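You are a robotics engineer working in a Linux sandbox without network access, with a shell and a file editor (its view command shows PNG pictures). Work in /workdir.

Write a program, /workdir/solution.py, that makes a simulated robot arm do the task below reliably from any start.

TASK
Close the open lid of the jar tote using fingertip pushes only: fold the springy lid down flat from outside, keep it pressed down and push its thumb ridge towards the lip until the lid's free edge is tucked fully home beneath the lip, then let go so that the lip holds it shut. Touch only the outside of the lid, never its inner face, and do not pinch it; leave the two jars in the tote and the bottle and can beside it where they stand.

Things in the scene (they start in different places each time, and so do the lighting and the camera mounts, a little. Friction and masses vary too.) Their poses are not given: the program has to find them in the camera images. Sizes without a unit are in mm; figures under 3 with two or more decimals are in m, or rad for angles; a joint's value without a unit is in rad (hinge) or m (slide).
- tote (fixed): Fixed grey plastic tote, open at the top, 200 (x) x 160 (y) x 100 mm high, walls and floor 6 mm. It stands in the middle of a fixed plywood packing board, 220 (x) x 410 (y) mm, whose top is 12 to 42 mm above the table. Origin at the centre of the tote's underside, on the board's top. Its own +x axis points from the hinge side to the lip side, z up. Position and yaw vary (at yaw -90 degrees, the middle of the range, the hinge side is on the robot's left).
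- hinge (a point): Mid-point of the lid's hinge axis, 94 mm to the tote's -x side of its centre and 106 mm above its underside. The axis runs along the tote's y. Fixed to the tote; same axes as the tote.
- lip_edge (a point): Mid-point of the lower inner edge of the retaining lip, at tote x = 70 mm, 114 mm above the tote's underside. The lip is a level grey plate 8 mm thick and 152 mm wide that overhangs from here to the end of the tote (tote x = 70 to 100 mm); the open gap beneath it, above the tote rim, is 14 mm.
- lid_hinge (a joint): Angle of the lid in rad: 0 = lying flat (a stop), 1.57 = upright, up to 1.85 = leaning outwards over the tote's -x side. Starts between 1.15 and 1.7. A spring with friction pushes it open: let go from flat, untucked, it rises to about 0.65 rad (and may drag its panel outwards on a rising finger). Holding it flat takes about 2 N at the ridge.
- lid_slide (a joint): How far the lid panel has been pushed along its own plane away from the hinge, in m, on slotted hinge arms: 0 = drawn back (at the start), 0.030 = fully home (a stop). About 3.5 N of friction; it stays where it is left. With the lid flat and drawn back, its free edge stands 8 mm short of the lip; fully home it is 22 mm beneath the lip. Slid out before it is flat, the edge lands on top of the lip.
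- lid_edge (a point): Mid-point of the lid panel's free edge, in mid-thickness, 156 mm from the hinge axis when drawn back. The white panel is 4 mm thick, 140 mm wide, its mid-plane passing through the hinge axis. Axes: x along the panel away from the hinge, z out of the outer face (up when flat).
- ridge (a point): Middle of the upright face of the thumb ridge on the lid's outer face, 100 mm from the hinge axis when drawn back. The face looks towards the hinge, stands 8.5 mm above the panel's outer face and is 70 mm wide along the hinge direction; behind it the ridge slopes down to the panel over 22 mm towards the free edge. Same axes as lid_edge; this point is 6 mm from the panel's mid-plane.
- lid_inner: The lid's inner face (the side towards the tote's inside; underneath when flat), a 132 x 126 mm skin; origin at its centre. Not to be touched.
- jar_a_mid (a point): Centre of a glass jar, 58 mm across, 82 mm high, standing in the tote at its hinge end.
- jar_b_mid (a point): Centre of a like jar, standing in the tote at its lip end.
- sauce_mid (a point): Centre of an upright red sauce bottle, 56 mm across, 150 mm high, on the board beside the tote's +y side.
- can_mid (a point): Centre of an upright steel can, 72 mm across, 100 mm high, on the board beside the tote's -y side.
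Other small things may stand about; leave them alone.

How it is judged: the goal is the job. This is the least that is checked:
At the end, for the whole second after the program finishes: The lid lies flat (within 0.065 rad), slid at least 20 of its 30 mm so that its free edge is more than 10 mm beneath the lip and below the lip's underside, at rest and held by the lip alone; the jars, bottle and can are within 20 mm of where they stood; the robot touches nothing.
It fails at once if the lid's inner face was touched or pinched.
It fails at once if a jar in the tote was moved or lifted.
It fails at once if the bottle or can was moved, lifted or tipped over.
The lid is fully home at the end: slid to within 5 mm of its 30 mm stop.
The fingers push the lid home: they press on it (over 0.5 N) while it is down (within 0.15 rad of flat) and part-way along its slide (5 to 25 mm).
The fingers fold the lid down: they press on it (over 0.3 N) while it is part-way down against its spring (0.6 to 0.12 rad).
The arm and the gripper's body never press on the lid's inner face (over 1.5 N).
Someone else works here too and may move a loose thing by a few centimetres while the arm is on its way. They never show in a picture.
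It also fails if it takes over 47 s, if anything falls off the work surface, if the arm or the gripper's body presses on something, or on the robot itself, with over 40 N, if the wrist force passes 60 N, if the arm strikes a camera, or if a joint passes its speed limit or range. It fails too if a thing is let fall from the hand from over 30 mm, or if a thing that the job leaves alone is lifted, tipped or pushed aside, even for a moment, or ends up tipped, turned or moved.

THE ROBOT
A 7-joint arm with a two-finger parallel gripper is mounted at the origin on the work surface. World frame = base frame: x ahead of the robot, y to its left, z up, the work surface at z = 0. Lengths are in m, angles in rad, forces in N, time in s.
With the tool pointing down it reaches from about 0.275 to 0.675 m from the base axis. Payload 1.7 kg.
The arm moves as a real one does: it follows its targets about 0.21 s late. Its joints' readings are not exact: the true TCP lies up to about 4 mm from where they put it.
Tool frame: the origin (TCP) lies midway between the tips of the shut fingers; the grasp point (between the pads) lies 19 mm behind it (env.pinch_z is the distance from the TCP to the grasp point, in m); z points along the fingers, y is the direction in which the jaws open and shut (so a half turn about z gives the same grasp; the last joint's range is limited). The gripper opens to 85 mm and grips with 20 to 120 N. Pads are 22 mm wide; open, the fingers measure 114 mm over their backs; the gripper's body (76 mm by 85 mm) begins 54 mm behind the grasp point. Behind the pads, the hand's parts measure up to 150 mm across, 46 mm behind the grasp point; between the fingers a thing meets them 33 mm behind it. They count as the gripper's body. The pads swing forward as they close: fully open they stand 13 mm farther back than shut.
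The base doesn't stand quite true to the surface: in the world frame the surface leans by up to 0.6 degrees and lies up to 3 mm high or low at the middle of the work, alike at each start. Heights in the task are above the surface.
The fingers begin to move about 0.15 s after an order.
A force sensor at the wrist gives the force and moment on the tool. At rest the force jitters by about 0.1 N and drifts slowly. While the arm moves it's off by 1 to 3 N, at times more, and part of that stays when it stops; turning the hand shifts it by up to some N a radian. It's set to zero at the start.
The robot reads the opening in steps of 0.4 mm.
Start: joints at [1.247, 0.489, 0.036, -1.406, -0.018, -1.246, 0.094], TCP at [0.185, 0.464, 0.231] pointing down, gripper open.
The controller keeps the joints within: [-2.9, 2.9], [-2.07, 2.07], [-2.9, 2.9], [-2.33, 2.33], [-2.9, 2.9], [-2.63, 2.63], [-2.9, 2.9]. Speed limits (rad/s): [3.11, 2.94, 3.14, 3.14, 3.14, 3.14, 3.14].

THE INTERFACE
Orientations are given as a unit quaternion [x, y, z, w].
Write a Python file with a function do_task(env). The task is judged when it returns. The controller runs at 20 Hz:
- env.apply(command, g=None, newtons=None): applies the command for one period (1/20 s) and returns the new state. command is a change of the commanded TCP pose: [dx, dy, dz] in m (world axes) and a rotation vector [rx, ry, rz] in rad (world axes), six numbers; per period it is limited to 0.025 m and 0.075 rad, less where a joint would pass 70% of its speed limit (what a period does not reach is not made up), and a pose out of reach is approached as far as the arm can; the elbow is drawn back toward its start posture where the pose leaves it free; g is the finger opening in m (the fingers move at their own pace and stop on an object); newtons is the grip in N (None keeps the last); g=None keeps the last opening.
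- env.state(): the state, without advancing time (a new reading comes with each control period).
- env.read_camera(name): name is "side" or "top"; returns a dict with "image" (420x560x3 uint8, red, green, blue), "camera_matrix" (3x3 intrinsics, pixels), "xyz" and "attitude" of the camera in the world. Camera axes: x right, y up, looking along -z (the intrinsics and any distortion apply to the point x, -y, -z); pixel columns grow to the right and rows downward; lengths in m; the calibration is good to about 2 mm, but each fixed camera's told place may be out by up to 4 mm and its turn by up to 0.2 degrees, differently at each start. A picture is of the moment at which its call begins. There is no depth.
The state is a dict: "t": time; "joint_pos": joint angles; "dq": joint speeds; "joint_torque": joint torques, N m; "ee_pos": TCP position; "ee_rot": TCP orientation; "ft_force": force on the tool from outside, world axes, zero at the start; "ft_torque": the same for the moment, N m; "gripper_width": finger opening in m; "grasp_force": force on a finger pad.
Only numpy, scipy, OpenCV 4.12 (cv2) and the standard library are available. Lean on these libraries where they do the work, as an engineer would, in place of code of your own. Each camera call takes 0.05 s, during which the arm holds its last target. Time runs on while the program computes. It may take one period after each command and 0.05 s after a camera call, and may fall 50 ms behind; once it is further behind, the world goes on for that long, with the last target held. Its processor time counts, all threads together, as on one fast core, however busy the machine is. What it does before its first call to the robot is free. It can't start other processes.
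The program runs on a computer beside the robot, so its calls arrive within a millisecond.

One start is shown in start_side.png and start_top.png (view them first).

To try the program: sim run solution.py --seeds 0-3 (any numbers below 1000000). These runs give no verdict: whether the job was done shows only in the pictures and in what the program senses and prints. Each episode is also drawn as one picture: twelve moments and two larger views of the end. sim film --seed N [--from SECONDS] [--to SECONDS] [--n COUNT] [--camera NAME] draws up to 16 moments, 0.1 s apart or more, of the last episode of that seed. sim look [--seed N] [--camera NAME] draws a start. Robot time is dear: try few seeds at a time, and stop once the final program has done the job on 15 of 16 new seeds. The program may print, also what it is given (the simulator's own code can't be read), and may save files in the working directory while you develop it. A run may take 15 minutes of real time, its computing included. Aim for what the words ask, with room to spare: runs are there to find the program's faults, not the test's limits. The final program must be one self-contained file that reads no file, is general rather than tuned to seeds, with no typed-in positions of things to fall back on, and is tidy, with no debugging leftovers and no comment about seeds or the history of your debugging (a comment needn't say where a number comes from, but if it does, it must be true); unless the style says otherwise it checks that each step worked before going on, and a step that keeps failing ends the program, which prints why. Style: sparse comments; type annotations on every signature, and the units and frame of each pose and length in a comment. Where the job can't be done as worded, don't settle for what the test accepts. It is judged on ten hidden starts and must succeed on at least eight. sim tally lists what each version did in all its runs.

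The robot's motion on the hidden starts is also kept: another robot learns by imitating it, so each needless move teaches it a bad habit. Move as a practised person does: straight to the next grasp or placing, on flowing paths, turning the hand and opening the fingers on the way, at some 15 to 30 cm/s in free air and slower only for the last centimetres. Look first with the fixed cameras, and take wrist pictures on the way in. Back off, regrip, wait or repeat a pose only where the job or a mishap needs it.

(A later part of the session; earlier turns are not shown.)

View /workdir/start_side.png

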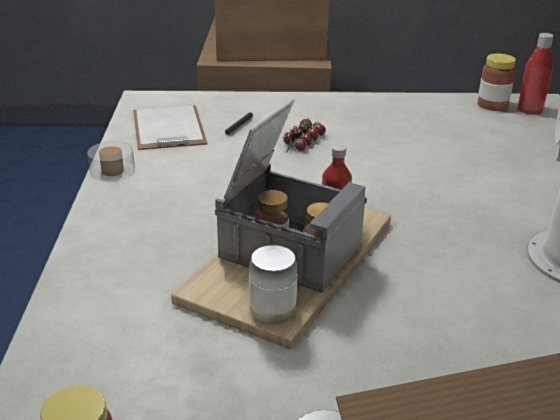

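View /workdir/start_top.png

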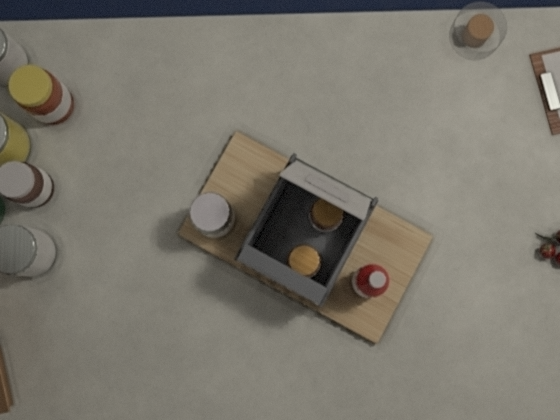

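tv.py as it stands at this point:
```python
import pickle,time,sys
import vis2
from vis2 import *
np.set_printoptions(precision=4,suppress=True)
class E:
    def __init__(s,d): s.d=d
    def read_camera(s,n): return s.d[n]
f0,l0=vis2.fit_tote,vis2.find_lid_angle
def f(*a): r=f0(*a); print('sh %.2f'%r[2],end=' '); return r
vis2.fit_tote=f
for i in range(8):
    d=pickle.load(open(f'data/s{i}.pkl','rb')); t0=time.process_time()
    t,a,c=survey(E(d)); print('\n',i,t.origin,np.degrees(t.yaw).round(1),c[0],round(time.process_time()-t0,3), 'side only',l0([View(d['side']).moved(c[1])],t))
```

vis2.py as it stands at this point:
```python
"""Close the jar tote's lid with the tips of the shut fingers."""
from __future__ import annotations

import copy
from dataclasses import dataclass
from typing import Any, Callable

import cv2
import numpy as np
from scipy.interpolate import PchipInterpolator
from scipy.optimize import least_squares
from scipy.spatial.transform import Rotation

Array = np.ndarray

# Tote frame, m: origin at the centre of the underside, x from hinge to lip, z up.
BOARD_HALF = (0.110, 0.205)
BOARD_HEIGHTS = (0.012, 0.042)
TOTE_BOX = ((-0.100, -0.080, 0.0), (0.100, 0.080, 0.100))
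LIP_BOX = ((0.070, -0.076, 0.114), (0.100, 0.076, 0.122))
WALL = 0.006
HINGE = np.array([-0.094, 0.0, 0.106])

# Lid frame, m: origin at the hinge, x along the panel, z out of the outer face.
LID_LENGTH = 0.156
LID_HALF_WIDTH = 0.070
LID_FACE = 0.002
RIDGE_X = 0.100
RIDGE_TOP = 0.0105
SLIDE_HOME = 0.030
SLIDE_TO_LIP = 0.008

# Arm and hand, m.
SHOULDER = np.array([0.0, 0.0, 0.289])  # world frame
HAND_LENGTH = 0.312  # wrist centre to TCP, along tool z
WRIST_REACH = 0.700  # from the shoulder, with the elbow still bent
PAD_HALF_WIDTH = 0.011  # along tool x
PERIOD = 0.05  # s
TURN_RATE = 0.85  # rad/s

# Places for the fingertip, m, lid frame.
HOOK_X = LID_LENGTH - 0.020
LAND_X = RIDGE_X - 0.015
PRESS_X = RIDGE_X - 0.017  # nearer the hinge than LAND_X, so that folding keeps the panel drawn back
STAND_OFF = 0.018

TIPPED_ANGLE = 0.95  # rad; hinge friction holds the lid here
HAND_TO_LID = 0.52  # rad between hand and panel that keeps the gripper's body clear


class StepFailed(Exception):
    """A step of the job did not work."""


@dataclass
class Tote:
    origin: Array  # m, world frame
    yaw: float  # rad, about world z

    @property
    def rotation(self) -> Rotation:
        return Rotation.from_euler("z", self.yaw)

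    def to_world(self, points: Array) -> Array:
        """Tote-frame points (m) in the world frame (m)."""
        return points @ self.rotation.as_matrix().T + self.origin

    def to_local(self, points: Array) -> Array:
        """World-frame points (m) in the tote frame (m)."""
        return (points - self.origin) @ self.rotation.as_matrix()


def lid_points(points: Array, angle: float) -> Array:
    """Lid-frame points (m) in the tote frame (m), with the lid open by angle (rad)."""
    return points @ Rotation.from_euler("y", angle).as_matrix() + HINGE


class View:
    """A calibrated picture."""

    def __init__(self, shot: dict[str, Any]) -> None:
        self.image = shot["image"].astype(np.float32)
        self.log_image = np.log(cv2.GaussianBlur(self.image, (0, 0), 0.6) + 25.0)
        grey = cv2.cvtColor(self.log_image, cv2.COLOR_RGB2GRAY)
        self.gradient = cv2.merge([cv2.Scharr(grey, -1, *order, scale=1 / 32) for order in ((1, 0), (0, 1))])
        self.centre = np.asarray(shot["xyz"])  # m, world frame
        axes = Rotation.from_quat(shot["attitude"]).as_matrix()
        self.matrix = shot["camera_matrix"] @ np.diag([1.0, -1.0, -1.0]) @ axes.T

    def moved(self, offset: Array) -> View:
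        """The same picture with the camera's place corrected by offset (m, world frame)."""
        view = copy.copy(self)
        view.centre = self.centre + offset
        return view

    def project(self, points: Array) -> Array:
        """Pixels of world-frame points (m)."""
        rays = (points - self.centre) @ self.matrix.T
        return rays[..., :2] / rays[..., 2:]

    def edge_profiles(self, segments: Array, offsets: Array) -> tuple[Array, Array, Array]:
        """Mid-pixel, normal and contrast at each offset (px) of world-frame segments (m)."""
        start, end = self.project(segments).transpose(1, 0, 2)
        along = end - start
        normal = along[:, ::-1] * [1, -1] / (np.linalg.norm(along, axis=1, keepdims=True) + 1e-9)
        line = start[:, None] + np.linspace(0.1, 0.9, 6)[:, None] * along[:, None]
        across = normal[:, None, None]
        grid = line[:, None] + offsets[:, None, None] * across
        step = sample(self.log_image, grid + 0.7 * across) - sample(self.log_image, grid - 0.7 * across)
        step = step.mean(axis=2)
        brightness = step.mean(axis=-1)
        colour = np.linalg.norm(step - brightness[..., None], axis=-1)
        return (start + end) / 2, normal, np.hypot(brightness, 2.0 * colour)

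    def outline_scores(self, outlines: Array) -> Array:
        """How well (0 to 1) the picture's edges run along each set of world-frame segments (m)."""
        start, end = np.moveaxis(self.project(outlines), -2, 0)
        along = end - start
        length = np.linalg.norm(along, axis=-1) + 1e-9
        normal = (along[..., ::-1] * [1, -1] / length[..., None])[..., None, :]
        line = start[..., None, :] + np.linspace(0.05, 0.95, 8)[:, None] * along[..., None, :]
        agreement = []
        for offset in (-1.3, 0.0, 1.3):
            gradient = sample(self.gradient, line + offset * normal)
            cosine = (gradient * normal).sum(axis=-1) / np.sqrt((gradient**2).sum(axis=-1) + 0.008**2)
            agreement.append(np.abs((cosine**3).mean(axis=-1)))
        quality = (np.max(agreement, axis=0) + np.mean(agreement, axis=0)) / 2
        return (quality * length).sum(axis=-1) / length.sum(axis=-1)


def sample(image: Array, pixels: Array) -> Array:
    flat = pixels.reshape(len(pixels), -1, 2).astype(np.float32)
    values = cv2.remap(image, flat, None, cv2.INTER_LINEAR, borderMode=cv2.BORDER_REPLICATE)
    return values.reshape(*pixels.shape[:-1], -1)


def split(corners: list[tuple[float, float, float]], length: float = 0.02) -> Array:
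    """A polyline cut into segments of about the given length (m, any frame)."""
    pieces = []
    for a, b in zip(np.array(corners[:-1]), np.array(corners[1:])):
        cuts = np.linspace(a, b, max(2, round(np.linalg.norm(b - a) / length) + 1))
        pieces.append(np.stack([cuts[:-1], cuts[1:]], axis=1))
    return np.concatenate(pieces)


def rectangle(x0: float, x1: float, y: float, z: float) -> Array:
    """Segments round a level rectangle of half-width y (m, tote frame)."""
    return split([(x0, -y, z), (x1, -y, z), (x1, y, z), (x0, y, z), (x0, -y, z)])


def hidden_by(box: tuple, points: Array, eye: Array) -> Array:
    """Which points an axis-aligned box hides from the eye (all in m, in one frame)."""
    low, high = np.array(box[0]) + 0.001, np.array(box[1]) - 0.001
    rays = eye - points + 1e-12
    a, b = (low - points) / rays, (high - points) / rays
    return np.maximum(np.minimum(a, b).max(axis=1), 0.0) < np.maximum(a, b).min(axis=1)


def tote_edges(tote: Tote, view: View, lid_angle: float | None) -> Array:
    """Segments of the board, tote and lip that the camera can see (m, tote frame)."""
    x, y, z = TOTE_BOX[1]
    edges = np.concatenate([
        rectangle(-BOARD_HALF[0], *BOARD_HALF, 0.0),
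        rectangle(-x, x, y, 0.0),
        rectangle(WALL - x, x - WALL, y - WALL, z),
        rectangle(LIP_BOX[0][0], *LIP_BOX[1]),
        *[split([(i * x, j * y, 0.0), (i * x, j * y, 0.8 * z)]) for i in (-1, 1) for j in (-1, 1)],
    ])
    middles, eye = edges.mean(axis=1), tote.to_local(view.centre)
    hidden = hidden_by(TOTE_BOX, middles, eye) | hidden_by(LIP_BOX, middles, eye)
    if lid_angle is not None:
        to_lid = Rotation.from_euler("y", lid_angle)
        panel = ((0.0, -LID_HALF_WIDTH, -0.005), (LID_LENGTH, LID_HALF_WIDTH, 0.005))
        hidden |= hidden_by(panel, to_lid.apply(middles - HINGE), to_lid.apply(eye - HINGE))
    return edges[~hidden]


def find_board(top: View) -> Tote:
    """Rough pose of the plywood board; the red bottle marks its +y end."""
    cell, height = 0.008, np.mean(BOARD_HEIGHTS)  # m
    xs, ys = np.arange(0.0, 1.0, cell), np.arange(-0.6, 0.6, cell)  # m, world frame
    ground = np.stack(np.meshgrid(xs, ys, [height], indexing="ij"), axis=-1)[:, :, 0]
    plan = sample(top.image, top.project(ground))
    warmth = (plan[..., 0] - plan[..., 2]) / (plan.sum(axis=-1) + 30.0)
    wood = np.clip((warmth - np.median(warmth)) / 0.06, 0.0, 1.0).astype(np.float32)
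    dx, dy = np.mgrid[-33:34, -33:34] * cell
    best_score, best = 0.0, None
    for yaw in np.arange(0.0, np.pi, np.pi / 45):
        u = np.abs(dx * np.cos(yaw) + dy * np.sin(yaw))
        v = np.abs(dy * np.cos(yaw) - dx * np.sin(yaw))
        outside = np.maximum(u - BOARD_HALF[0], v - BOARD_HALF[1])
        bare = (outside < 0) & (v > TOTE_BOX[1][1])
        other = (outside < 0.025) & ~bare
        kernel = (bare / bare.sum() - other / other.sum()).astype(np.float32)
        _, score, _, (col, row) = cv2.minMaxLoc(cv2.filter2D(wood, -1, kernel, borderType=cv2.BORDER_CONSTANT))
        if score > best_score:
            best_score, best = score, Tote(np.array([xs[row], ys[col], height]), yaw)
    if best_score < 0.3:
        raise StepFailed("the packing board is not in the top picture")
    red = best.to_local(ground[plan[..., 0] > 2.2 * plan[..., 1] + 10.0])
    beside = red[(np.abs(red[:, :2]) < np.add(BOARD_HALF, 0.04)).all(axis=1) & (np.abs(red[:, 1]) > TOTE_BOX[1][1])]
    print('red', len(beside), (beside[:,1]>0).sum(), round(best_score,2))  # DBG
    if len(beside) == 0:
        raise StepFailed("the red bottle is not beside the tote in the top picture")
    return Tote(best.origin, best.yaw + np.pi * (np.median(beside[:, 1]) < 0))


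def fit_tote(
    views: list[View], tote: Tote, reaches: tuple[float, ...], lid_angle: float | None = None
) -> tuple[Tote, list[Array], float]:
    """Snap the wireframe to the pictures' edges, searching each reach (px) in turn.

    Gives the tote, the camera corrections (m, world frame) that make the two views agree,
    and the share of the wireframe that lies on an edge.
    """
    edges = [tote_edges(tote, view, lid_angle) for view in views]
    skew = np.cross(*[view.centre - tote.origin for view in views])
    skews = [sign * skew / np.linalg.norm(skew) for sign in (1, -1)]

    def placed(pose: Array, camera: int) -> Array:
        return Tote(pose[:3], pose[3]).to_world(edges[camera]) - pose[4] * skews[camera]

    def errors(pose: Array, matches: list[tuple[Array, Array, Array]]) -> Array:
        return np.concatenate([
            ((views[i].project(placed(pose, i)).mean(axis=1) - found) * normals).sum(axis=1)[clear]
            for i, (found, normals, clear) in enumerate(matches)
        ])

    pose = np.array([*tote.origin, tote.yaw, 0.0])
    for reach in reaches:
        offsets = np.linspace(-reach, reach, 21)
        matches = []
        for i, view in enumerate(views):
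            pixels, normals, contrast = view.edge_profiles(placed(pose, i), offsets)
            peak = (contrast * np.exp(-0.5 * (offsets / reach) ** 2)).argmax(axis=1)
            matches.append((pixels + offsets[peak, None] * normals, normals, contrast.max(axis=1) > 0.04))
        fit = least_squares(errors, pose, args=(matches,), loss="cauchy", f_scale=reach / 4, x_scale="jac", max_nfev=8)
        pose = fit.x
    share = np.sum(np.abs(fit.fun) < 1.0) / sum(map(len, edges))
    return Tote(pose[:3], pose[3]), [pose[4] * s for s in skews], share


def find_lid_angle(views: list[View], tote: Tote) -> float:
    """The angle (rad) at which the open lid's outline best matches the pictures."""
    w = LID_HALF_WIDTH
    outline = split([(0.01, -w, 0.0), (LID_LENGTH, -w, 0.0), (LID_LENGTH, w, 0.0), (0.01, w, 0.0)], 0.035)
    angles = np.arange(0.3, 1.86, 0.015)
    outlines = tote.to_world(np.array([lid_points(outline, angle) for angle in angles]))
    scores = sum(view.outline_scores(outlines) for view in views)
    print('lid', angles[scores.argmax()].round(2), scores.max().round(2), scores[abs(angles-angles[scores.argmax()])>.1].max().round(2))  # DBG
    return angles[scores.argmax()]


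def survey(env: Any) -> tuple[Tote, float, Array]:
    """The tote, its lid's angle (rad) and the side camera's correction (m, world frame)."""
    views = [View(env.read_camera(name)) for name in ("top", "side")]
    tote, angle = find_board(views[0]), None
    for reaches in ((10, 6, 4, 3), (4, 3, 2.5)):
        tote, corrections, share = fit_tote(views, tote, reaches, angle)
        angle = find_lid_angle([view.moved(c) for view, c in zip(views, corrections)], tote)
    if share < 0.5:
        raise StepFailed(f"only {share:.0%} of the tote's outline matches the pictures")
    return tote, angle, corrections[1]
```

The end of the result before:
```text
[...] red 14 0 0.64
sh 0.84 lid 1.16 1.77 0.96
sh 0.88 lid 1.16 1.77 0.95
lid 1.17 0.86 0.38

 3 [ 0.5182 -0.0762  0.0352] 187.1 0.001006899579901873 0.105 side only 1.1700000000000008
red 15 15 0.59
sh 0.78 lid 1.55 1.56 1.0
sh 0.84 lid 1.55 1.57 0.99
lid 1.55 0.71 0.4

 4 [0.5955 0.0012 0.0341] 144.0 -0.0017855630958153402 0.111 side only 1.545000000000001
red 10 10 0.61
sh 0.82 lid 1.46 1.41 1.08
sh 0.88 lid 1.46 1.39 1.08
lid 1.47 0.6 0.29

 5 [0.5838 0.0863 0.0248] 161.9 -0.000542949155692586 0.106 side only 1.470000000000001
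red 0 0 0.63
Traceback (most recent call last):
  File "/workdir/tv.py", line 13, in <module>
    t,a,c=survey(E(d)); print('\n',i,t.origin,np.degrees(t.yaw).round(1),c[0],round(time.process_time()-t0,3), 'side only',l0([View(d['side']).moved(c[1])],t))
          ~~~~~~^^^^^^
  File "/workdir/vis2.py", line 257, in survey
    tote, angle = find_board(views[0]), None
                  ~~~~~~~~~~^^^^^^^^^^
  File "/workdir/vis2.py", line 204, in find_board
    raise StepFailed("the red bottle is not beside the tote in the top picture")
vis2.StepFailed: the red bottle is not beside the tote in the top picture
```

```bash
cd /workdir; python3 - <<'E'
v=open('vis2.py').read()
a=v.index('    red = best.to_local'); b=v.index('def fit_tote')
v=v[:a]+'''    redness = np.maximum(plan @ [1.0, -2.0, 1.0], 0.0) / (plan.sum(axis=-1) + 30.0)
    x, y, _ = np.moveaxis(best.to_local(ground), -1, 0)
    beside = (np.abs(x) < BOARD_HALF[0] + 0.04) & (np.abs(y) < BOARD_HALF[1] + 0.05) & (np.abs(y) > TOTE_BOX[1][1])
    bottle_side = np.sum((redness**3 * np.sign(y))[beside])
    print('red', np.sum((redness**3)[beside&(y>0)]), np.sum((redness**3)[beside&(y<0)]), round(best_score,2))  # DBG
    return Tote(best.origin, best.yaw + np.pi * (bottle_side < 0))


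'''+v[b:]
open('vis2.py','w').write(v)
E
python3 tv.py | grep -A2 red; cat vis2.py mot.py > dev.py
cat > offl.py <<'E'
import sys,importlib
m=importlib.import_module(sys.argv[1]); globals().update({k:v for k,v in vars(m).items() if k[0]!='_'})
np.set_printoptions(precision=3,suppress=True,linewidth=200)
class Env:
    def __init__(s): s.p=np.array([.185,.464,.231]); s.r=Rotation.from_quat([.8278,.561,0,0]); s.L=[]
    def state(s): return dict(t=0,ee_pos=s.p,ee_rot=s.r.as_quat(),ft_force=np.zeros(3),joint_pos=np.zeros(7))
    def apply(s,c,g=None): s.p=s.p+c[:3]; s.r=Rotation.from_rotvec(c[3:])*s.r; s.L.append((s.p,s.r,c)); return s.state()
def box(hx,hy,z0,z1): return np.array([(x,y,-z) for x in(-hx,0,hx) for y in np.linspace(-hy,hy,5) for z in np.linspace(z0,z1,12)])
pad=box(.011,.008,0,.037); body=np.vstack([box(.019,.03,.042,.065),box(.019,.066,.065,.1),box(.038,.042,.073,.16)])
rng=np.random.default_rng(0)
for k in range(24):
    az=rng.uniform(-.25,.25); r=rng.uniform(.52,.605); yaw=np.radians(rng.uniform(130,230)) if k<20 else np.radians(rng.uniform(-130,-50)); a=rng.choice([1.15,1.4,1.7])
    t=Tote(np.array([r*np.cos(az),r*np.sin(az),rng.uniform(.012,.042)]),yaw); e=Env(); arm=Arm(e,t); tip_lid(arm,a)
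    def dist(P,p,r):
        q=Rotation.from_euler('y',a).apply(t.to_local(r.apply(P)+p)-HINGE)-[.078,0,0]
        return np.linalg.norm(np.maximum(abs(q)-[.078,.07,.002],0),axis=1).min()*1e3
    s=[Rotation.from_euler('y',a).apply(t.to_local(p)-HINGE) for p,r,c in e.L]
    n=next(i for i,q in enumerate(s) if q[2]>0 and q[0]<.146 and abs(q[1])<.02)
    C=np.array([c for p,r,c in e.L])*20
    print('r %.2f yaw %d a %.2f lean %.2f pad %.0f body %.0f  T %.1f v %.2f w %.2f acc %.2f'%(r,np.degrees(yaw),a,np.linalg.norm(arm.target[3:]),min(dist(pad,p,r) for p,r,c in e.L[:n]),min(dist(body,p,r) for p,r,c in e.L[:n]),len(C)/20,np.linalg.norm(C[:,:3],axis=1).max(),np.linalg.norm(C[:,3:],axis=1).max(),np.linalg.norm(np.diff(C[:,:3],axis=0),axis=1).max()*20))
E
python3 offl.py dev
```

```text
red 0.4874657817244107 0.0 0.65
sh 0.78 lid 1.19 1.55 1.0
sh 0.80 lid 1.17 1.58 0.99
--
red 0.0 0.5826412811227705 0.63
sh 0.67 lid 1.56 1.68 0.96
sh 0.76 lid 1.56 1.61 0.94
--
red 0.5414855138041215 0.0 0.59
sh 0.72 lid 1.34 1.82 1.14
sh 0.79 lid 1.34 1.82 1.14
--
red 7.24475614651704e-08 0.613410327830432 0.64
sh 0.84 lid 1.16 1.77 0.96
sh 0.88 lid 1.16 1.77 0.95
--
red 0.5413438769838067 3.4841084421656935e-05 0.59
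sh 0.78 lid 1.55 1.56 1.0
sh 0.84 lid 1.55 1.57 0.99
--
red 0.4343182260114983 1.6241604784730723e-07 0.61
sh 0.82 lid 1.46 1.41 1.08
sh 0.88 lid 1.46 1.39 1.08
--
red 0.24070587042003339 0.0 0.63
sh 0.82 lid 1.5 1.55 1.03
sh 0.89 lid 1.5 1.62 1.02
--
red 0.48025467395588856 1.2531230413751999e-08 0.6
sh 0.79 lid 1.26 1.77 0.89
sh 0.82 lid 1.26 1.76 0.9
r 0.54 yaw 134 a 1.15 lean 0.00 pad 18 body 51  T 3.4 v 0.26 w 1.00 acc 1.82
r 0.57 yaw 202 a 1.15 lean 0.00 pad 18 body 51  T 2.6 v 0.33 w 0.60 acc 1.89
r 0.59 yaw 130 a 1.40 lean 0.04 pad 17 body 43  T 3.8 v 0.27 w 0.99 acc 1.82
r 0.53 yaw 216 a 1.70 lean 0.14 pad 19 body 26  T 3.4 v 0.33 w 0.41 acc 1.94
r 0.56 yaw 132 a 1.15 lean 0.00 pad 18 body 51  T 3.5 v 0.27 w 1.01 acc 1.66
r 0.57 yaw 168 a 1.15 lean 0.04 pad 18 body 50  T 3.0 v 0.33 w 0.92 acc 1.72
r 0.58 yaw 195 a 1.70 lean 0.34 pad 20 body 24  T 3.5 v 0.33 w 0.67 acc 1.77
r 0.58 yaw 182 a 1.70 lean 0.32 pad 20 body 24  T 4.2 v 0.33 w 0.63 acc 1.65
r 0.60 yaw 223 a 1.40 lean 0.16 pad 17 body 39  T 3.3 v 0.33 w 0.30 acc 2.23
r 0.57 yaw 163 a 1.40 lean 0.14 pad 17 body 34  T 3.5 v 0.33 w 0.84 acc 1.72
r 0.54 yaw 192 a 1.15 lean 0.00 pad 18 body 50  T 2.6 v 0.33 w 0.75 acc 1.87
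r 0.54 yaw 217 a 1.15 lean 0.00 pad 18 body 51  T 2.6 v 0.33 w 0.40 acc 2.11
r 0.53 yaw 175 a 1.70 lean 0.18 pad 19 body 25  T 4.0 v 0.33 w 0.73 acc 1.71
r 0.55 yaw 149 a 1.70 lean 0.22 pad 19 body 23  T 4.3 v 0.33 w 0.86 acc 1.73
r 0.55 yaw 197 a 1.70 lean 0.24 pad 18 body 21  T 3.7 v 0.33 w 0.59 acc 1.73
r 0.53 yaw 192 a 1.15 lean 0.00 pad 18 body 51  T 3.0 v 0.33 w 0.62 acc 1.71
r 0.60 yaw 179 a 1.15 lean 0.10 pad 18 body 43  T 3.1 v 0.33 w 0.72 acc 1.63
r 0.60 yaw 176 a 1.40 lean 0.24 pad 17 body 30  T 3.1 v 0.33 w 0.89 acc 1.79
r 0.56 yaw 208 a 1.15 lean 0.00 pad 18 body 51  T 3.0 v 0.33 w 0.46 acc 1.85
r 0.60 yaw 141 a 1.40 lean 0.18 pad 17 body 31  T 3.6 v 0.29 w 1.01 acc 1.70
r 0.60 yaw -128 a 1.15 lean 0.10 pad 17 body 42  T 2.6 v 0.33 w 0.24 acc 2.09
r 0.53 yaw -52 a 1.70 lean 0.00 pad 19 body 32  T 3.9 v 0.31 w 1.09 acc 3.60
r 0.56 yaw -111 a 1.70 lean 0.10 pad 19 body 28  T 3.1 v 0.33 w 0.08 acc 2.74
r 0.57 yaw -94 a 1.70 lean 0.00 pad 19 body 33  T 4.8 v 0.32 w 1.09 acc 2.86
```

```bash
cd /workdir; sim run dev.py --seeds 4; cat > show.py <<'E'
import pickle,sys,numpy as np
L=pickle.load(open(sys.argv[1],'rb'))[0]; t0=float(sys.argv[2]); st=int(sys.argv[3])
for r in L[L[:,0]>t0][::st]: print('%5.2f cmd %6.1f %6.1f %6.1f | pos %6.1f %6.1f %6.1f | F %5.1f %5.1f %5.1f | q4 %.2f'%(r[0],*r[1:4]*1e3,*r[7:10]*1e3,*r[10:13],r[16]))
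E
python3 show.py data/run_0.59*.pkl 2.4 1
```

```text
seed 4: ran (11.09 s, 0.09 s of it while the program computed)
  peaks (forces smoothed over 0.04 s; joint_speed as a share of its limit): {'wrist_N': 13.63, 'joint_speed': 0.55}
  printed:
    red 0.5338851306357186 2.9797239848851646e-05 0.59
    lid 1.55 1.56 1.0
    lid 1.55 1.57 0.98
    Tote(origin=array([0.59552025, 0.00122012, 0.03401241]), yaw=np.float64(2.5139409998053615)) 1.545000000000001
    lid 1.11 0.76 0.36
    4.0417 1.1100000000000008
seed 4 drawn, picture: /workdir/pics/film_10_4.png
1 run
 2.44 cmd   -3.9  -19.3  288.5 | pos   49.5  -28.8  288.5 | F   0.6  -1.4   0.3 | q4 -1.12
 2.49 cmd  -17.0  -16.6  288.5 | pos   35.7  -26.1  289.1 | F   0.4  -0.6   0.1 | q4 -1.09
 2.54 cmd  -30.3  -13.7  288.5 | pos   22.3  -23.6  289.6 | F   1.4  -0.7   0.2 | q4 -1.05
 2.59 cmd  -43.5  -10.8  288.5 | pos    9.2  -21.3  289.8 | F   1.1  -0.9  -0.6 | q4 -1.02
 2.64 cmd  -56.5   -8.0  288.5 | pos   -4.1  -18.8  290.1 | F   0.9  -1.5   1.5 | q4 -0.99
 2.69 cmd  -68.8   -5.3  288.5 | pos  -17.3  -16.1  290.3 | F   0.5  -1.9   0.3 | q4 -0.95
 2.74 cmd  -80.3   -3.1  288.5 | pos  -30.5  -13.3  290.5 | F   1.2  -2.0   0.2 | q4 -0.91
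 2.79 cmd  -90.8   -1.4  288.5 | pos  -43.6  -10.5  290.5 | F   1.6  -0.7  -0.2 | q4 -0.87
 2.84 cmd  -99.8   -0.3  288.5 | pos  -56.2   -7.7  290.5 | F   0.6  -2.9  -0.1 | q4 -0.83
 2.89 cmd -107.3    0.0  288.4 | pos  -68.3   -5.2  290.5 | F   1.1  -2.5   0.7 | q4 -0.79
 2.94 cmd -114.5    0.0  285.0 | pos  -79.5   -2.9  290.3 | F   1.6  -3.6   0.4 | q4 -0.74
 2.99 cmd -120.2    0.0  278.6 | pos  -89.7   -1.2  290.0 | F   0.8  -2.7  -0.1 | q4 -0.70
 3.04 cmd -122.5    0.0  272.3 | pos  -98.9   -0.0  289.0 | F   0.0  -1.6  -0.8 | q4 -0.66
 3.09 cmd -122.8    0.0  265.2 | pos -107.0    0.7  286.3 | F   0.3  -1.4  -0.5 | q4 -0.63
 3.14 cmd -123.0    0.0  257.0 | pos -113.4    1.4  281.7 | F   0.4  -2.8   1.4 | q4 -0.61
 3.19 cmd -123.1    0.0  249.8 | pos -117.4    2.3  275.4 | F  -0.7  -2.2  -0.1 | q4 -0.61
 3.24 cmd -123.2    0.0  245.4 | pos -120.1    2.2  269.1 | F   0.1  -2.2  -0.9 | q4 -0.62
 3.29 cmd -122.3    0.0  244.3 | pos -121.5    1.7  262.9 | F  -0.0  -2.4   0.0 | q4 -0.63
 3.34 cmd -118.5    0.0  243.7 | pos -121.9    1.3  257.3 | F  -0.2  -2.0  -0.3 | q4 -0.65
 3.39 cmd -112.5    0.0  243.3 | pos -121.9    1.0  252.4 | F  -0.2  -2.7  -0.2 | q4 -0.67
 3.44 cmd -104.9    0.0  243.0 | pos -121.2    1.2  248.5 | F  -0.9  -2.4  -0.3 | q4 -0.68
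 3.49 cmd  -96.5    0.0  242.8 | pos -119.1    1.4  245.5 | F   0.2  -2.1  -0.6 | q4 -0.71
 3.54 cmd  -88.1    0.0  242.4 | pos -115.3    1.4  243.3 | F  -0.0  -2.1  -0.5 | q4 -0.73
 3.59 cmd  -80.3    0.0  241.9 | pos -110.0    1.6  242.3 | F  -0.0  -2.7  -0.1 | q4 -0.77
 3.64 cmd  -73.8    0.0  241.1 | pos -103.4    1.6  242.1 | F   0.6  -2.5  -1.9 | q4 -0.80
 3.69 cmd  -67.6    0.0  239.6 | pos  -96.2    1.3  242.4 | F   0.4  -1.3  -0.5 | q4 -0.84
 3.74 cmd  -61.5    0.0  237.5 | pos  -88.9    0.9  242.6 | F   0.0  -1.8  -0.1 | q4 -0.88
 3.79 cmd  -55.5    0.0  235.2 | pos  -81.8    0.6  242.5 | F   0.4  -2.4   0.1 | q4 -0.91
 3.84 cmd  -49.5    0.0  232.7 | pos  -75.2    0.4  241.7 | F   0.4  -1.7   0.6 | q4 -0.95
 3.89 cmd  -42.5    0.0  229.2 | pos  -68.7    0.3  240.1 | F   0.7  -1.4  -0.8 | q4 -0.98
 3.94 cmd  -35.2    0.0  225.1 | pos  -62.5    0.3  238.1 | F   0.7  -1.3  -0.2 | q4 -1.01
 3.99 cmd  -29.5    0.0  221.6 | pos  -56.2    0.4  235.5 | F  -0.2  -0.9   0.2 | q4 -1.04
 4.04 cmd  -27.2    0.0  220.2 | pos  -49.7    0.4  232.5 | F   0.2  -1.1  -0.9 | q4 -1.07
 4.14 cmd  -28.6    0.0  219.9 | pos  -37.3    0.3  226.6 | F   0.4  -1.2  -1.3 | q4 -1.13
 4.19 cmd  -32.2    0.0  219.2 | pos  -32.8   -0.0  224.9 | F   0.2  -0.7  -1.0 | q4 -1.15
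 4.24 cmd  -37.2    0.0  218.0 | pos  -30.4   -0.2  224.5 | F   0.4  -1.2  -1.2 | q4 -1.15
 4.29 cmd  -42.9    0.0  216.5 | pos  -29.5   -0.3  225.1 | F   1.2  -1.0  -1.7 | q4 -1.13
 4.34 cmd  -48.6    0.0  214.7 | pos  -30.4   -1.3  226.0 | F   2.0  -1.3  -0.8 | q4 -1.09
 4.39 cmd  -53.6    0.0  212.6 | pos  -33.7   -2.7  226.2 | F   1.6  -1.4   0.0 | q4 -1.02
 4.44 cmd  -58.1    0.0  209.1 | pos  -38.6   -3.9  224.7 | F   0.1  -1.5   0.3 | q4 -0.93
 4.49 cmd  -63.2    0.0  203.1 | pos  -44.1   -4.3  221.0 | F   0.8  -2.3   0.1 | q4 -0.85
 4.54 cmd  -67.4    0.0  196.1 | pos  -49.5   -3.9  215.2 | F   0.3  -3.0  -1.0 | q4 -0.78
 4.59 cmd  -69.6    0.0  189.9 | pos  -54.3   -2.7  209.0 | F   0.3  -2.7  -0.8 | q4 -0.73
 4.64 cmd  -68.5    0.0  185.3 | pos  -58.5   -1.4  203.3 | F  -0.7  -2.0  -0.7 | q4 -0.70
 4.69 cmd  -64.4    0.0  181.2 | pos  -62.1   -0.5  198.2 | F  -0.7  -1.9   0.1 | q4 -0.68
 4.74 cmd  -58.8    0.0  177.4 | pos  -64.3    0.2  193.3 | F  -0.9  -2.0   0.1 | q4 -0.68
 4.79 cmd  -53.2    0.0  173.5 | pos  -64.4    0.6  188.8 | F  -0.8  -1.1   1.0 | q4 -0.68
 4.84 cmd  -48.7    0.0  169.5 | pos  -63.1    0.7  184.6 | F  -0.6  -2.5   1.0 | q4 -0.70
 4.89 cmd  -44.5    0.0  165.3 | pos  -60.0    0.6  180.7 | F   0.1  -2.7   0.1 | q4 -0.73
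 4.94 cmd  -40.8    0.0  161.1 | pos  -56.1    0.4  177.5 | F   0.5  -0.8   1.0 | q4 -0.76
 4.99 cmd  -37.5    0.0  156.7 | pos  -52.1    0.3  174.6 | F  -0.7  -1.1   0.1 | q4 -0.79
 5.04 cmd  -34.6    0.0  152.3 | pos  -48.2    0.1  171.4 | F  -0.6  -1.5   0.3 | q4 -0.82
 5.09 cmd  -32.2    0.0  148.0 | pos  -44.4   -0.1  167.7 | F   0.3  -1.9   0.7 | q4 -0.85
 5.14 cmd  -30.1    0.0  143.8 | pos  -40.7   -0.1  163.6 | F   0.5  -1.7   1.0 | q4 -0.88
 5.19 cmd  -28.4    0.0  139.9 | pos  -37.4   -0.2  159.4 | F   0.7  -0.6   1.0 | q4 -0.91
 5.24 cmd  -27.0    0.0  136.1 | pos  -34.4   -0.2  155.1 | F   0.1  -1.4   0.8 | q4 -0.93
 5.29 cmd  -25.8    0.0  132.5 | pos  -31.9   -0.2  150.8 | F   0.9  -1.0   2.0 | q4 -0.95
 5.34 cmd  -24.9    0.0  129.3 | pos  -29.7   -0.2  146.6 | F   1.2  -0.3   1.5 | q4 -0.97
 5.39 cmd  -24.3    0.0  126.2 | pos  -27.9   -0.1  142.7 | F   1.1  -0.5   1.7 | q4 -0.98
 5.44 cmd  -23.7    0.0  122.9 | pos  -26.4   -0.2  138.9 | F   1.4  -0.5   1.5 | q4 -1.00
 5.49 cmd  -23.2    0.0  120.0 | pos  -25.2   -0.1  135.2 | F   1.0  -1.2   1.2 | q4 -1.01
 5.54 cmd  -22.8    0.0  117.9 | pos  -24.3   -0.0  131.9 | F   1.6  -1.3   1.2 | q4 -1.02
 5.59 cmd  -22.7    0.0  117.1 | pos  -23.6   -0.1  128.7 | F   1.4  -1.9   2.1 | q4 -1.03
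 5.64 cmd  -22.7    0.0  116.6 | pos  -22.9   -0.2  125.5 | F   1.0  -1.4   1.8 | q4 -1.04
 5.69 cmd  -22.7    0.0  116.1 | pos  -22.4   -0.2  122.8 | F  -0.4  -0.6   1.8 | q4 -1.04
 5.74 cmd  -22.7    0.0  115.6 | pos  -22.0   -0.4  120.7 | F  -1.0  -0.6   1.9 | q4 -1.05
 5.79 cmd  -22.7    0.0  115.1 | pos  -21.8   -0.5  119.1 | F  -0.3  -0.6   2.0 | q4 -1.05
 5.84 cmd  -22.7    0.0  114.6 | pos  -21.6   -0.6  118.1 | F  -0.2  -0.5   1.7 | q4 -1.05
 5.89 cmd  -22.7    0.0  114.1 | pos  -21.6   -0.6  117.3 | F  -0.2  -0.4   1.6 | q4 -1.05
 5.94 cmd  -22.7    0.0  113.6 | pos  -21.5   -0.6  116.6 | F  -0.0  -0.6   1.8 | q4 -1.06
 5.99 cmd  -22.7    0.0  113.1 | pos  -21.5   -0.5  116.0 | F  -0.1  -0.6   1.9 | q4 -1.06
 6.04 cmd  -22.7    0.0  112.6 | pos  -21.4   -0.5  115.4 | F  -0.0  -0.9   1.7 | q4 -1.06
 6.09 cmd  -22.7    0.0  112.1 | pos  -21.4   -0.5  114.8 | F   0.1  -1.0   1.8 | q4 -1.06
 6.14 cmd  -22.7    0.0  111.6 | pos  -21.4   -0.5  114.3 | F   0.2  -0.9   1.5 | q4 -1.06
 6.19 cmd  -22.7    0.0  111.1 | pos  -21.4   -0.5  113.8 | F   0.5  -0.8   1.9 | q4 -1.06
 6.24 cmd  -22.7    0.0  110.6 | pos  -21.4   -0.5  113.2 | F   0.4  -0.7   2.3 | q4 -1.07
 6.29 cmd  -22.7    0.0  110.1 | pos  -21.4   -0.5  112.7 | F   1.0  -0.7   4.7 | q4 -1.07
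 6.34 cmd  -22.7    0.0  109.6 | pos  -21.4   -0.5  112.3 | F   1.7  -0.5   6.7 | q4 -1.07
 6.39 cmd  -22.7    0.0  112.8 | pos  -21.4   -0.5  112.0 | F   2.0  -0.4   9.0 | q4 -1.07
 6.44 cmd  -22.7    0.0  112.8 | pos  -21.4   -0.5  111.7 | F   2.5  -0.5  10.7 | q4 -1.07
 6.49 cmd  -22.7    0.0  112.8 | pos  -21.4   -0.6  111.6 | F   3.9   0.0  10.9 | q4 -1.07
 6.54 cmd  -22.7    0.0  112.8 | pos  -21.4   -0.6  111.9 | F   3.1   0.1   9.2 | q4 -1.07
 6.59 cmd  -22.7    0.0  112.8 | pos  -21.4   -0.6  112.2 | F   3.0   0.2   7.4 | q4 -1.07
 6.64 cmd  -22.7    0.0  112.8 | pos  -21.4   -0.6  112.3 | F   2.5   0.0   6.4 | q4 -1.07
 6.69 cmd  -22.7    0.0  112.8 | pos  -21.4   -0.6  112.4 | F   2.2  -0.0   5.9 | q4 -1.07
 6.74 cmd  -22.7    0.0  112.8 | pos  -21.4   -0.6  112.5 | F   2.2  -0.1   5.7 | q4 -1.07
 6.79 cmd  -22.7    0.0  112.8 | pos  -21.4   -0.6  112.5 | F   2.1  -0.0   5.6 | q4 -1.07
 6.84 cmd  -20.7    0.0  112.8 | pos  -21.4   -0.6  112.5 | F   2.0  -0.2   5.4 | q4 -1.07
 6.89 cmd  -18.7    0.0  112.8 | pos  -21.3   -0.5  112.5 | F   0.3  -0.7   5.6 | q4 -1.07
 6.94 cmd  -16.7    0.0  112.8 | pos  -21.3   -0.4  112.5 | F  -2.0  -1.4   5.4 | q4 -1.07
 6.99 cmd  -14.7    0.0  112.8 | pos  -21.1   -0.3  112.6 | F  -3.8  -2.1   5.1 | q4 -1.08
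 7.04 cmd  -12.7    0.0  112.8 | pos  -20.2   -0.1  112.6 | F  -3.4  -2.8   4.8 | q4 -1.08
 7.09 cmd  -10.7    0.0  112.8 | pos  -18.5    0.1  112.7 | F  -3.2  -2.8   3.9 | q4 -1.09
 7.14 cmd   -8.7    0.0  112.8 | pos  -16.3    0.1  112.8 | F  -3.1  -2.1   3.3 | q4 -1.10
 7.19 cmd   -6.7    0.0  112.8 | pos  -13.7   -0.0  112.9 | F  -2.6  -1.4   3.0 | q4 -1.11
 7.24 cmd   -4.7    0.0  112.8 | pos  -11.3   -0.4  112.9 | F  -1.8  -1.4   2.8 | q4 -1.12
 7.29 cmd   -2.7    0.0  112.8 | pos   -9.1   -0.6  113.0 | F  -2.2  -2.0   2.8 | q4 -1.12
 7.34 cmd   -0.7    0.0  112.8 | pos   -7.0   -0.7  113.0 | F  -1.8  -2.2   2.5 | q4 -1.13
 7.39 cmd    1.3    0.0  112.8 | pos   -5.0   -0.7  113.1 | F  -1.6  -1.8   2.1 | q4 -1.14
 7.44 cmd    3.3    0.0  112.8 | pos   -3.0   -0.7  113.1 | F  -0.9  -1.7   1.6 | q4 -1.15
 7.49 cmd    5.3    0.0  112.8 | pos   -1.4   -0.7  113.2 | F  -3.1  -1.8   1.8 | q4 -1.16
 7.54 cmd    7.3    0.0  112.8 | pos    0.4   -0.6  113.3 | F  -3.3  -2.3   1.5 | q4 -1.16
 7.59 cmd    9.3    0.0  112.8 | pos    2.5   -0.6  113.3 | F  -2.9  -1.9   1.8 | q4 -1.17
 7.64 cmd   11.3    0.0  112.8 | pos    4.5   -0.6  113.3 | F  -2.7  -2.8   1.7 | q4 -1.18
 7.69 cmd   13.3    0.0  112.8 | pos    6.5   -0.6  113.3 | F  -3.2  -2.6   1.8 | q4 -1.19
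 7.74 cmd   15.3    0.0  112.8 | pos    8.6   -0.6  113.3 | F  -3.4  -2.4   1.5 | q4 -1.19
 7.79 cmd   17.3    0.0  112.8 | pos   10.6   -0.6  113.3 | F  -3.8  -2.7   1.4 | q4 -1.20
 7.84 cmd   17.8    0.0  112.8 | pos   12.6   -0.6  113.3 | F  -3.3  -2.5   1.4 | q4 -1.21
 7.89 cmd   18.3    0.0  112.8 | pos   14.6   -0.6  113.3 | F  -3.4  -3.1   1.2 | q4 -1.22
 7.94 cmd   18.8    0.0  112.8 | pos   16.3   -0.6  113.4 | F  -2.5  -3.0   0.9 | q4 -1.22
 7.99 cmd   19.3    0.0  112.8 | pos   17.6   -0.6  113.5 | F  -2.5  -2.7   0.6 | q4 -1.23
 8.04 cmd   19.8    0.0  112.8 | pos   18.6   -0.6  113.5 | F  -2.9  -2.5   0.8 | q4 -1.23
 8.09 cmd   20.3    0.0  112.8 | pos   19.2   -0.5  113.4 | F  -3.1  -2.4   0.8 | q4 -1.23
 8.14 cmd   20.8    0.0  112.8 | pos   19.8   -0.4  113.4 | F  -3.2  -2.7   1.6 | q4 -1.24
 8.19 cmd   21.3    0.0  112.8 | pos   20.2   -0.3  113.3 | F  -3.2  -3.0   1.6 | q4 -1.24
 8.24 cmd   21.8    0.0  112.8 | pos   20.7   -0.2  113.3 | F  -3.2  -3.5   1.7 | q4 -1.24
 8.29 cmd   22.3    0.0  112.8 | pos   21.3   -0.3  113.3 | F  -3.0  -3.5   1.8 | q4 -1.24
 8.34 cmd   22.8    0.0  112.8 | pos   22.0   -0.4  113.3 | F  -2.7  -3.2   1.7 | q4 -1.24
 8.39 cmd   23.3    0.0  112.8 | pos   22.6   -0.4  113.3 | F  -2.6  -3.1   1.6 | q4 -1.25
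 8.44 cmd   23.8    0.0  112.8 | pos   23.1   -0.4  113.3 | F  -2.7  -3.1   1.8 | q4 -1.25
 8.49 cmd   24.3    0.0  112.8 | pos   23.6   -0.4  113.3 | F  -2.7  -3.2   1.7 | q4 -1.25
 8.54 cmd   24.8    0.0  112.8 | pos   24.1   -0.4  113.3 | F  -2.6  -2.9   1.6 | q4 -1.25
 8.59 cmd   25.3    0.0  112.8 | pos   24.1   -0.4  113.4 | F  -5.7  -2.9   0.7 | q4 -1.25
 8.64 cmd   25.8    0.0  112.8 | pos   24.2   -0.4  113.5 | F  -7.4  -3.0   0.4 | q4 -1.26
 8.69 cmd   26.3    0.0  112.8 | pos   24.2   -0.3  113.6 | F  -8.9  -3.3   0.0 | q4 -1.26
 8.74 cmd   26.8    0.0  112.8 | pos   24.2   -0.3  113.7 | F -10.2  -3.2  -0.4 | q4 -1.26
 8.79 cmd   26.3    0.0  113.1 | pos   24.2   -0.2  113.8 | F -11.7  -3.3  -0.5 | q4 -1.26
 8.84 cmd   25.1    0.0  113.9 | pos   24.3   -0.2  114.0 | F -12.8  -3.3  -0.8 | q4 -1.26
 8.89 cmd   23.7    0.0  115.1 | pos   24.2   -0.2  114.2 | F -13.2  -3.2  -0.7 | q4 -1.26
 8.94 cmd   22.4    0.0  116.5 | pos   24.2   -0.4  114.4 | F -12.9  -3.0  -0.8 | q4 -1.26
 8.99 cmd   21.7    0.0  118.2 | pos   24.2   -0.5  114.7 | F -11.8  -2.7  -0.9 | q4 -1.26
 9.04 cmd   21.2    0.0  122.2 | pos   24.1   -0.5  115.6 | F  -9.0  -2.4  -0.4 | q4 -1.26
 9.09 cmd   20.8    0.0  129.0 | pos   23.9   -0.5  116.6 | F  -7.1  -2.4  -0.0 | q4 -1.25
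 9.14 cmd   20.3    0.0  137.8 | pos   23.8   -0.5  118.0 | F  -6.6  -2.5  -0.3 | q4 -1.25
 9.19 cmd   20.0    0.0  147.9 | pos   23.8   -0.2  120.3 | F  -5.3  -2.2  -6.3 | q4 -1.24
 9.24 cmd   19.6    0.0  158.5 | pos   23.9    0.1  124.3 | F  -2.6  -1.8  -1.1 | q4 -1.23
 9.29 cmd   19.3    0.0  168.8 | pos   24.6    0.2  130.5 | F   0.2  -2.2  -0.7 | q4 -1.22
 9.34 cmd   19.1    0.0  178.2 | pos   24.3   -0.2  138.7 | F   0.4  -2.2   0.1 | q4 -1.21
 9.39 cmd   18.9    0.0  185.8 | pos   23.6   -0.6  148.1 | F   0.6  -2.4  -0.1 | q4 -1.19
 9.44 cmd   18.8    0.0  191.0 | pos   23.0   -0.8  157.9 | F   0.5  -2.9   0.4 | q4 -1.18
 9.49 cmd   18.8    0.0  192.8 | pos   22.4   -1.0  167.2 | F   0.4  -2.3   0.5 | q4 -1.16
 9.54 cmd   18.8    0.0  192.8 | pos   22.0   -1.1  175.4 | F   0.3  -1.9   1.9 | q4 -1.14
 9.59 cmd   18.8    0.0  192.8 | pos   21.7   -1.2  181.8 | F   0.8  -1.5   1.5 | q4 -1.13
 9.64 cmd   18.8    0.0  192.8 | pos   21.4   -1.2  186.2 | F   0.2  -2.3   1.2 | q4 -1.12
 9.69 cmd   18.8    0.0  192.8 | pos   21.2   -1.0  188.8 | F   0.3  -1.7   0.7 | q4 -1.12
```

View /workdir/pics/film_10_4.png

```bash
cd /workdir; sim film --seed 4 --from 3.1 --to 5.3 --n 12 --camera side; python3 -c "
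import pickle,cv2,glob,numpy as np
s=pickle.load(open(glob.glob('data/run_0.59*')[0],'rb'))[1]
cv2.imwrite('pics/z.png',cv2.resize(np.hstack([s[0]['image'][50:290,110:350],s[1]['image'][50:290,110:350],s[2]['image'][90:330,190:430]])[:,:,::-1],None,fx=2.7,fy=2.7,interpolation=cv2.INTER_CUBIC))"
```

View /workdir/pics/z.png

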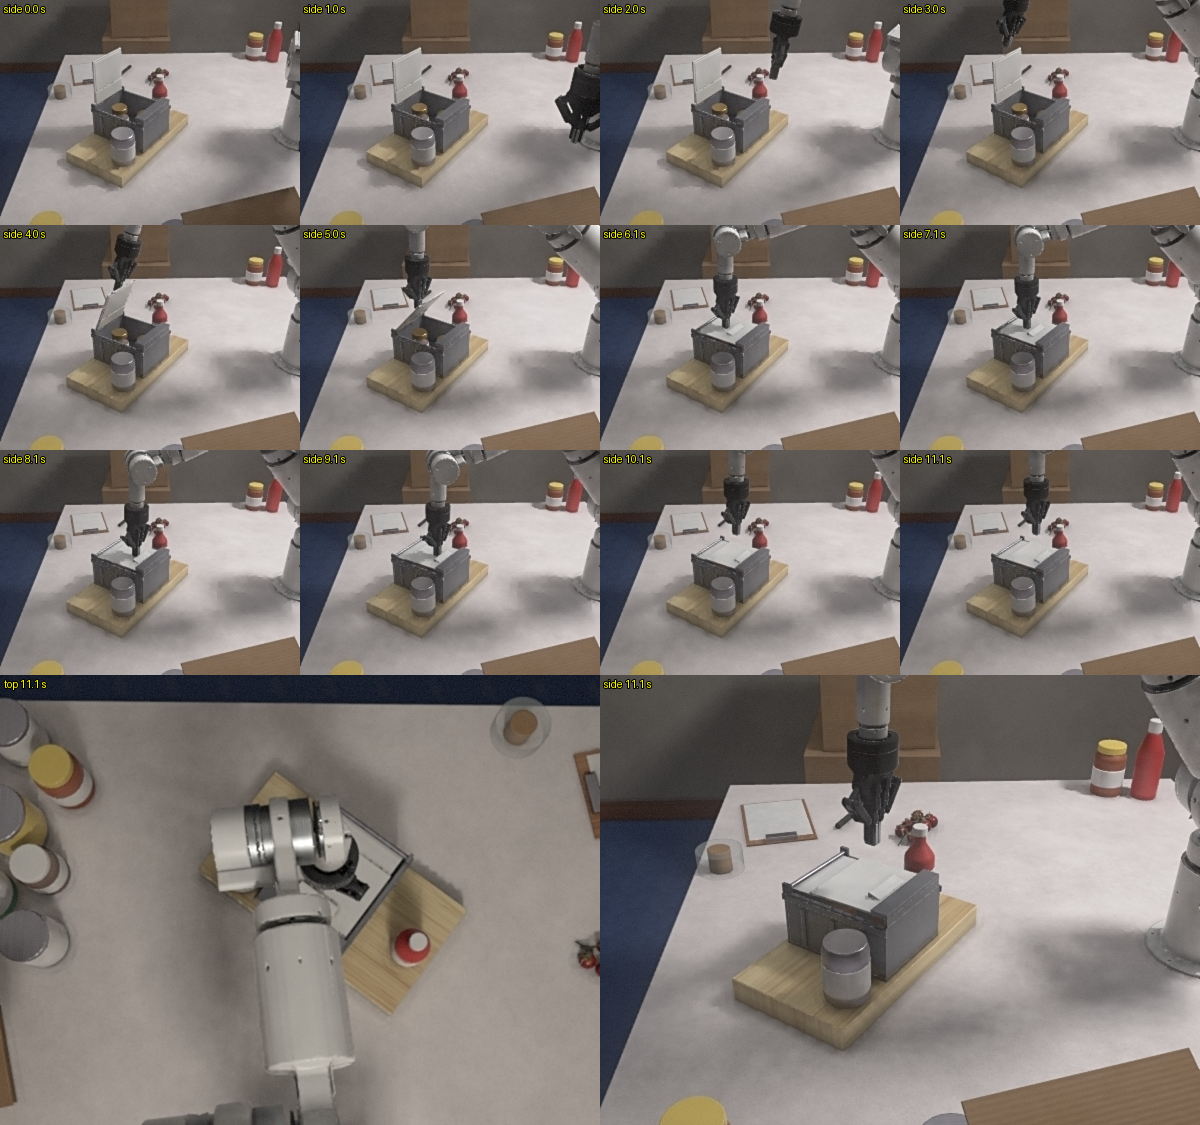

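```text
picture: /workdir/pics/part_0_4.png
```

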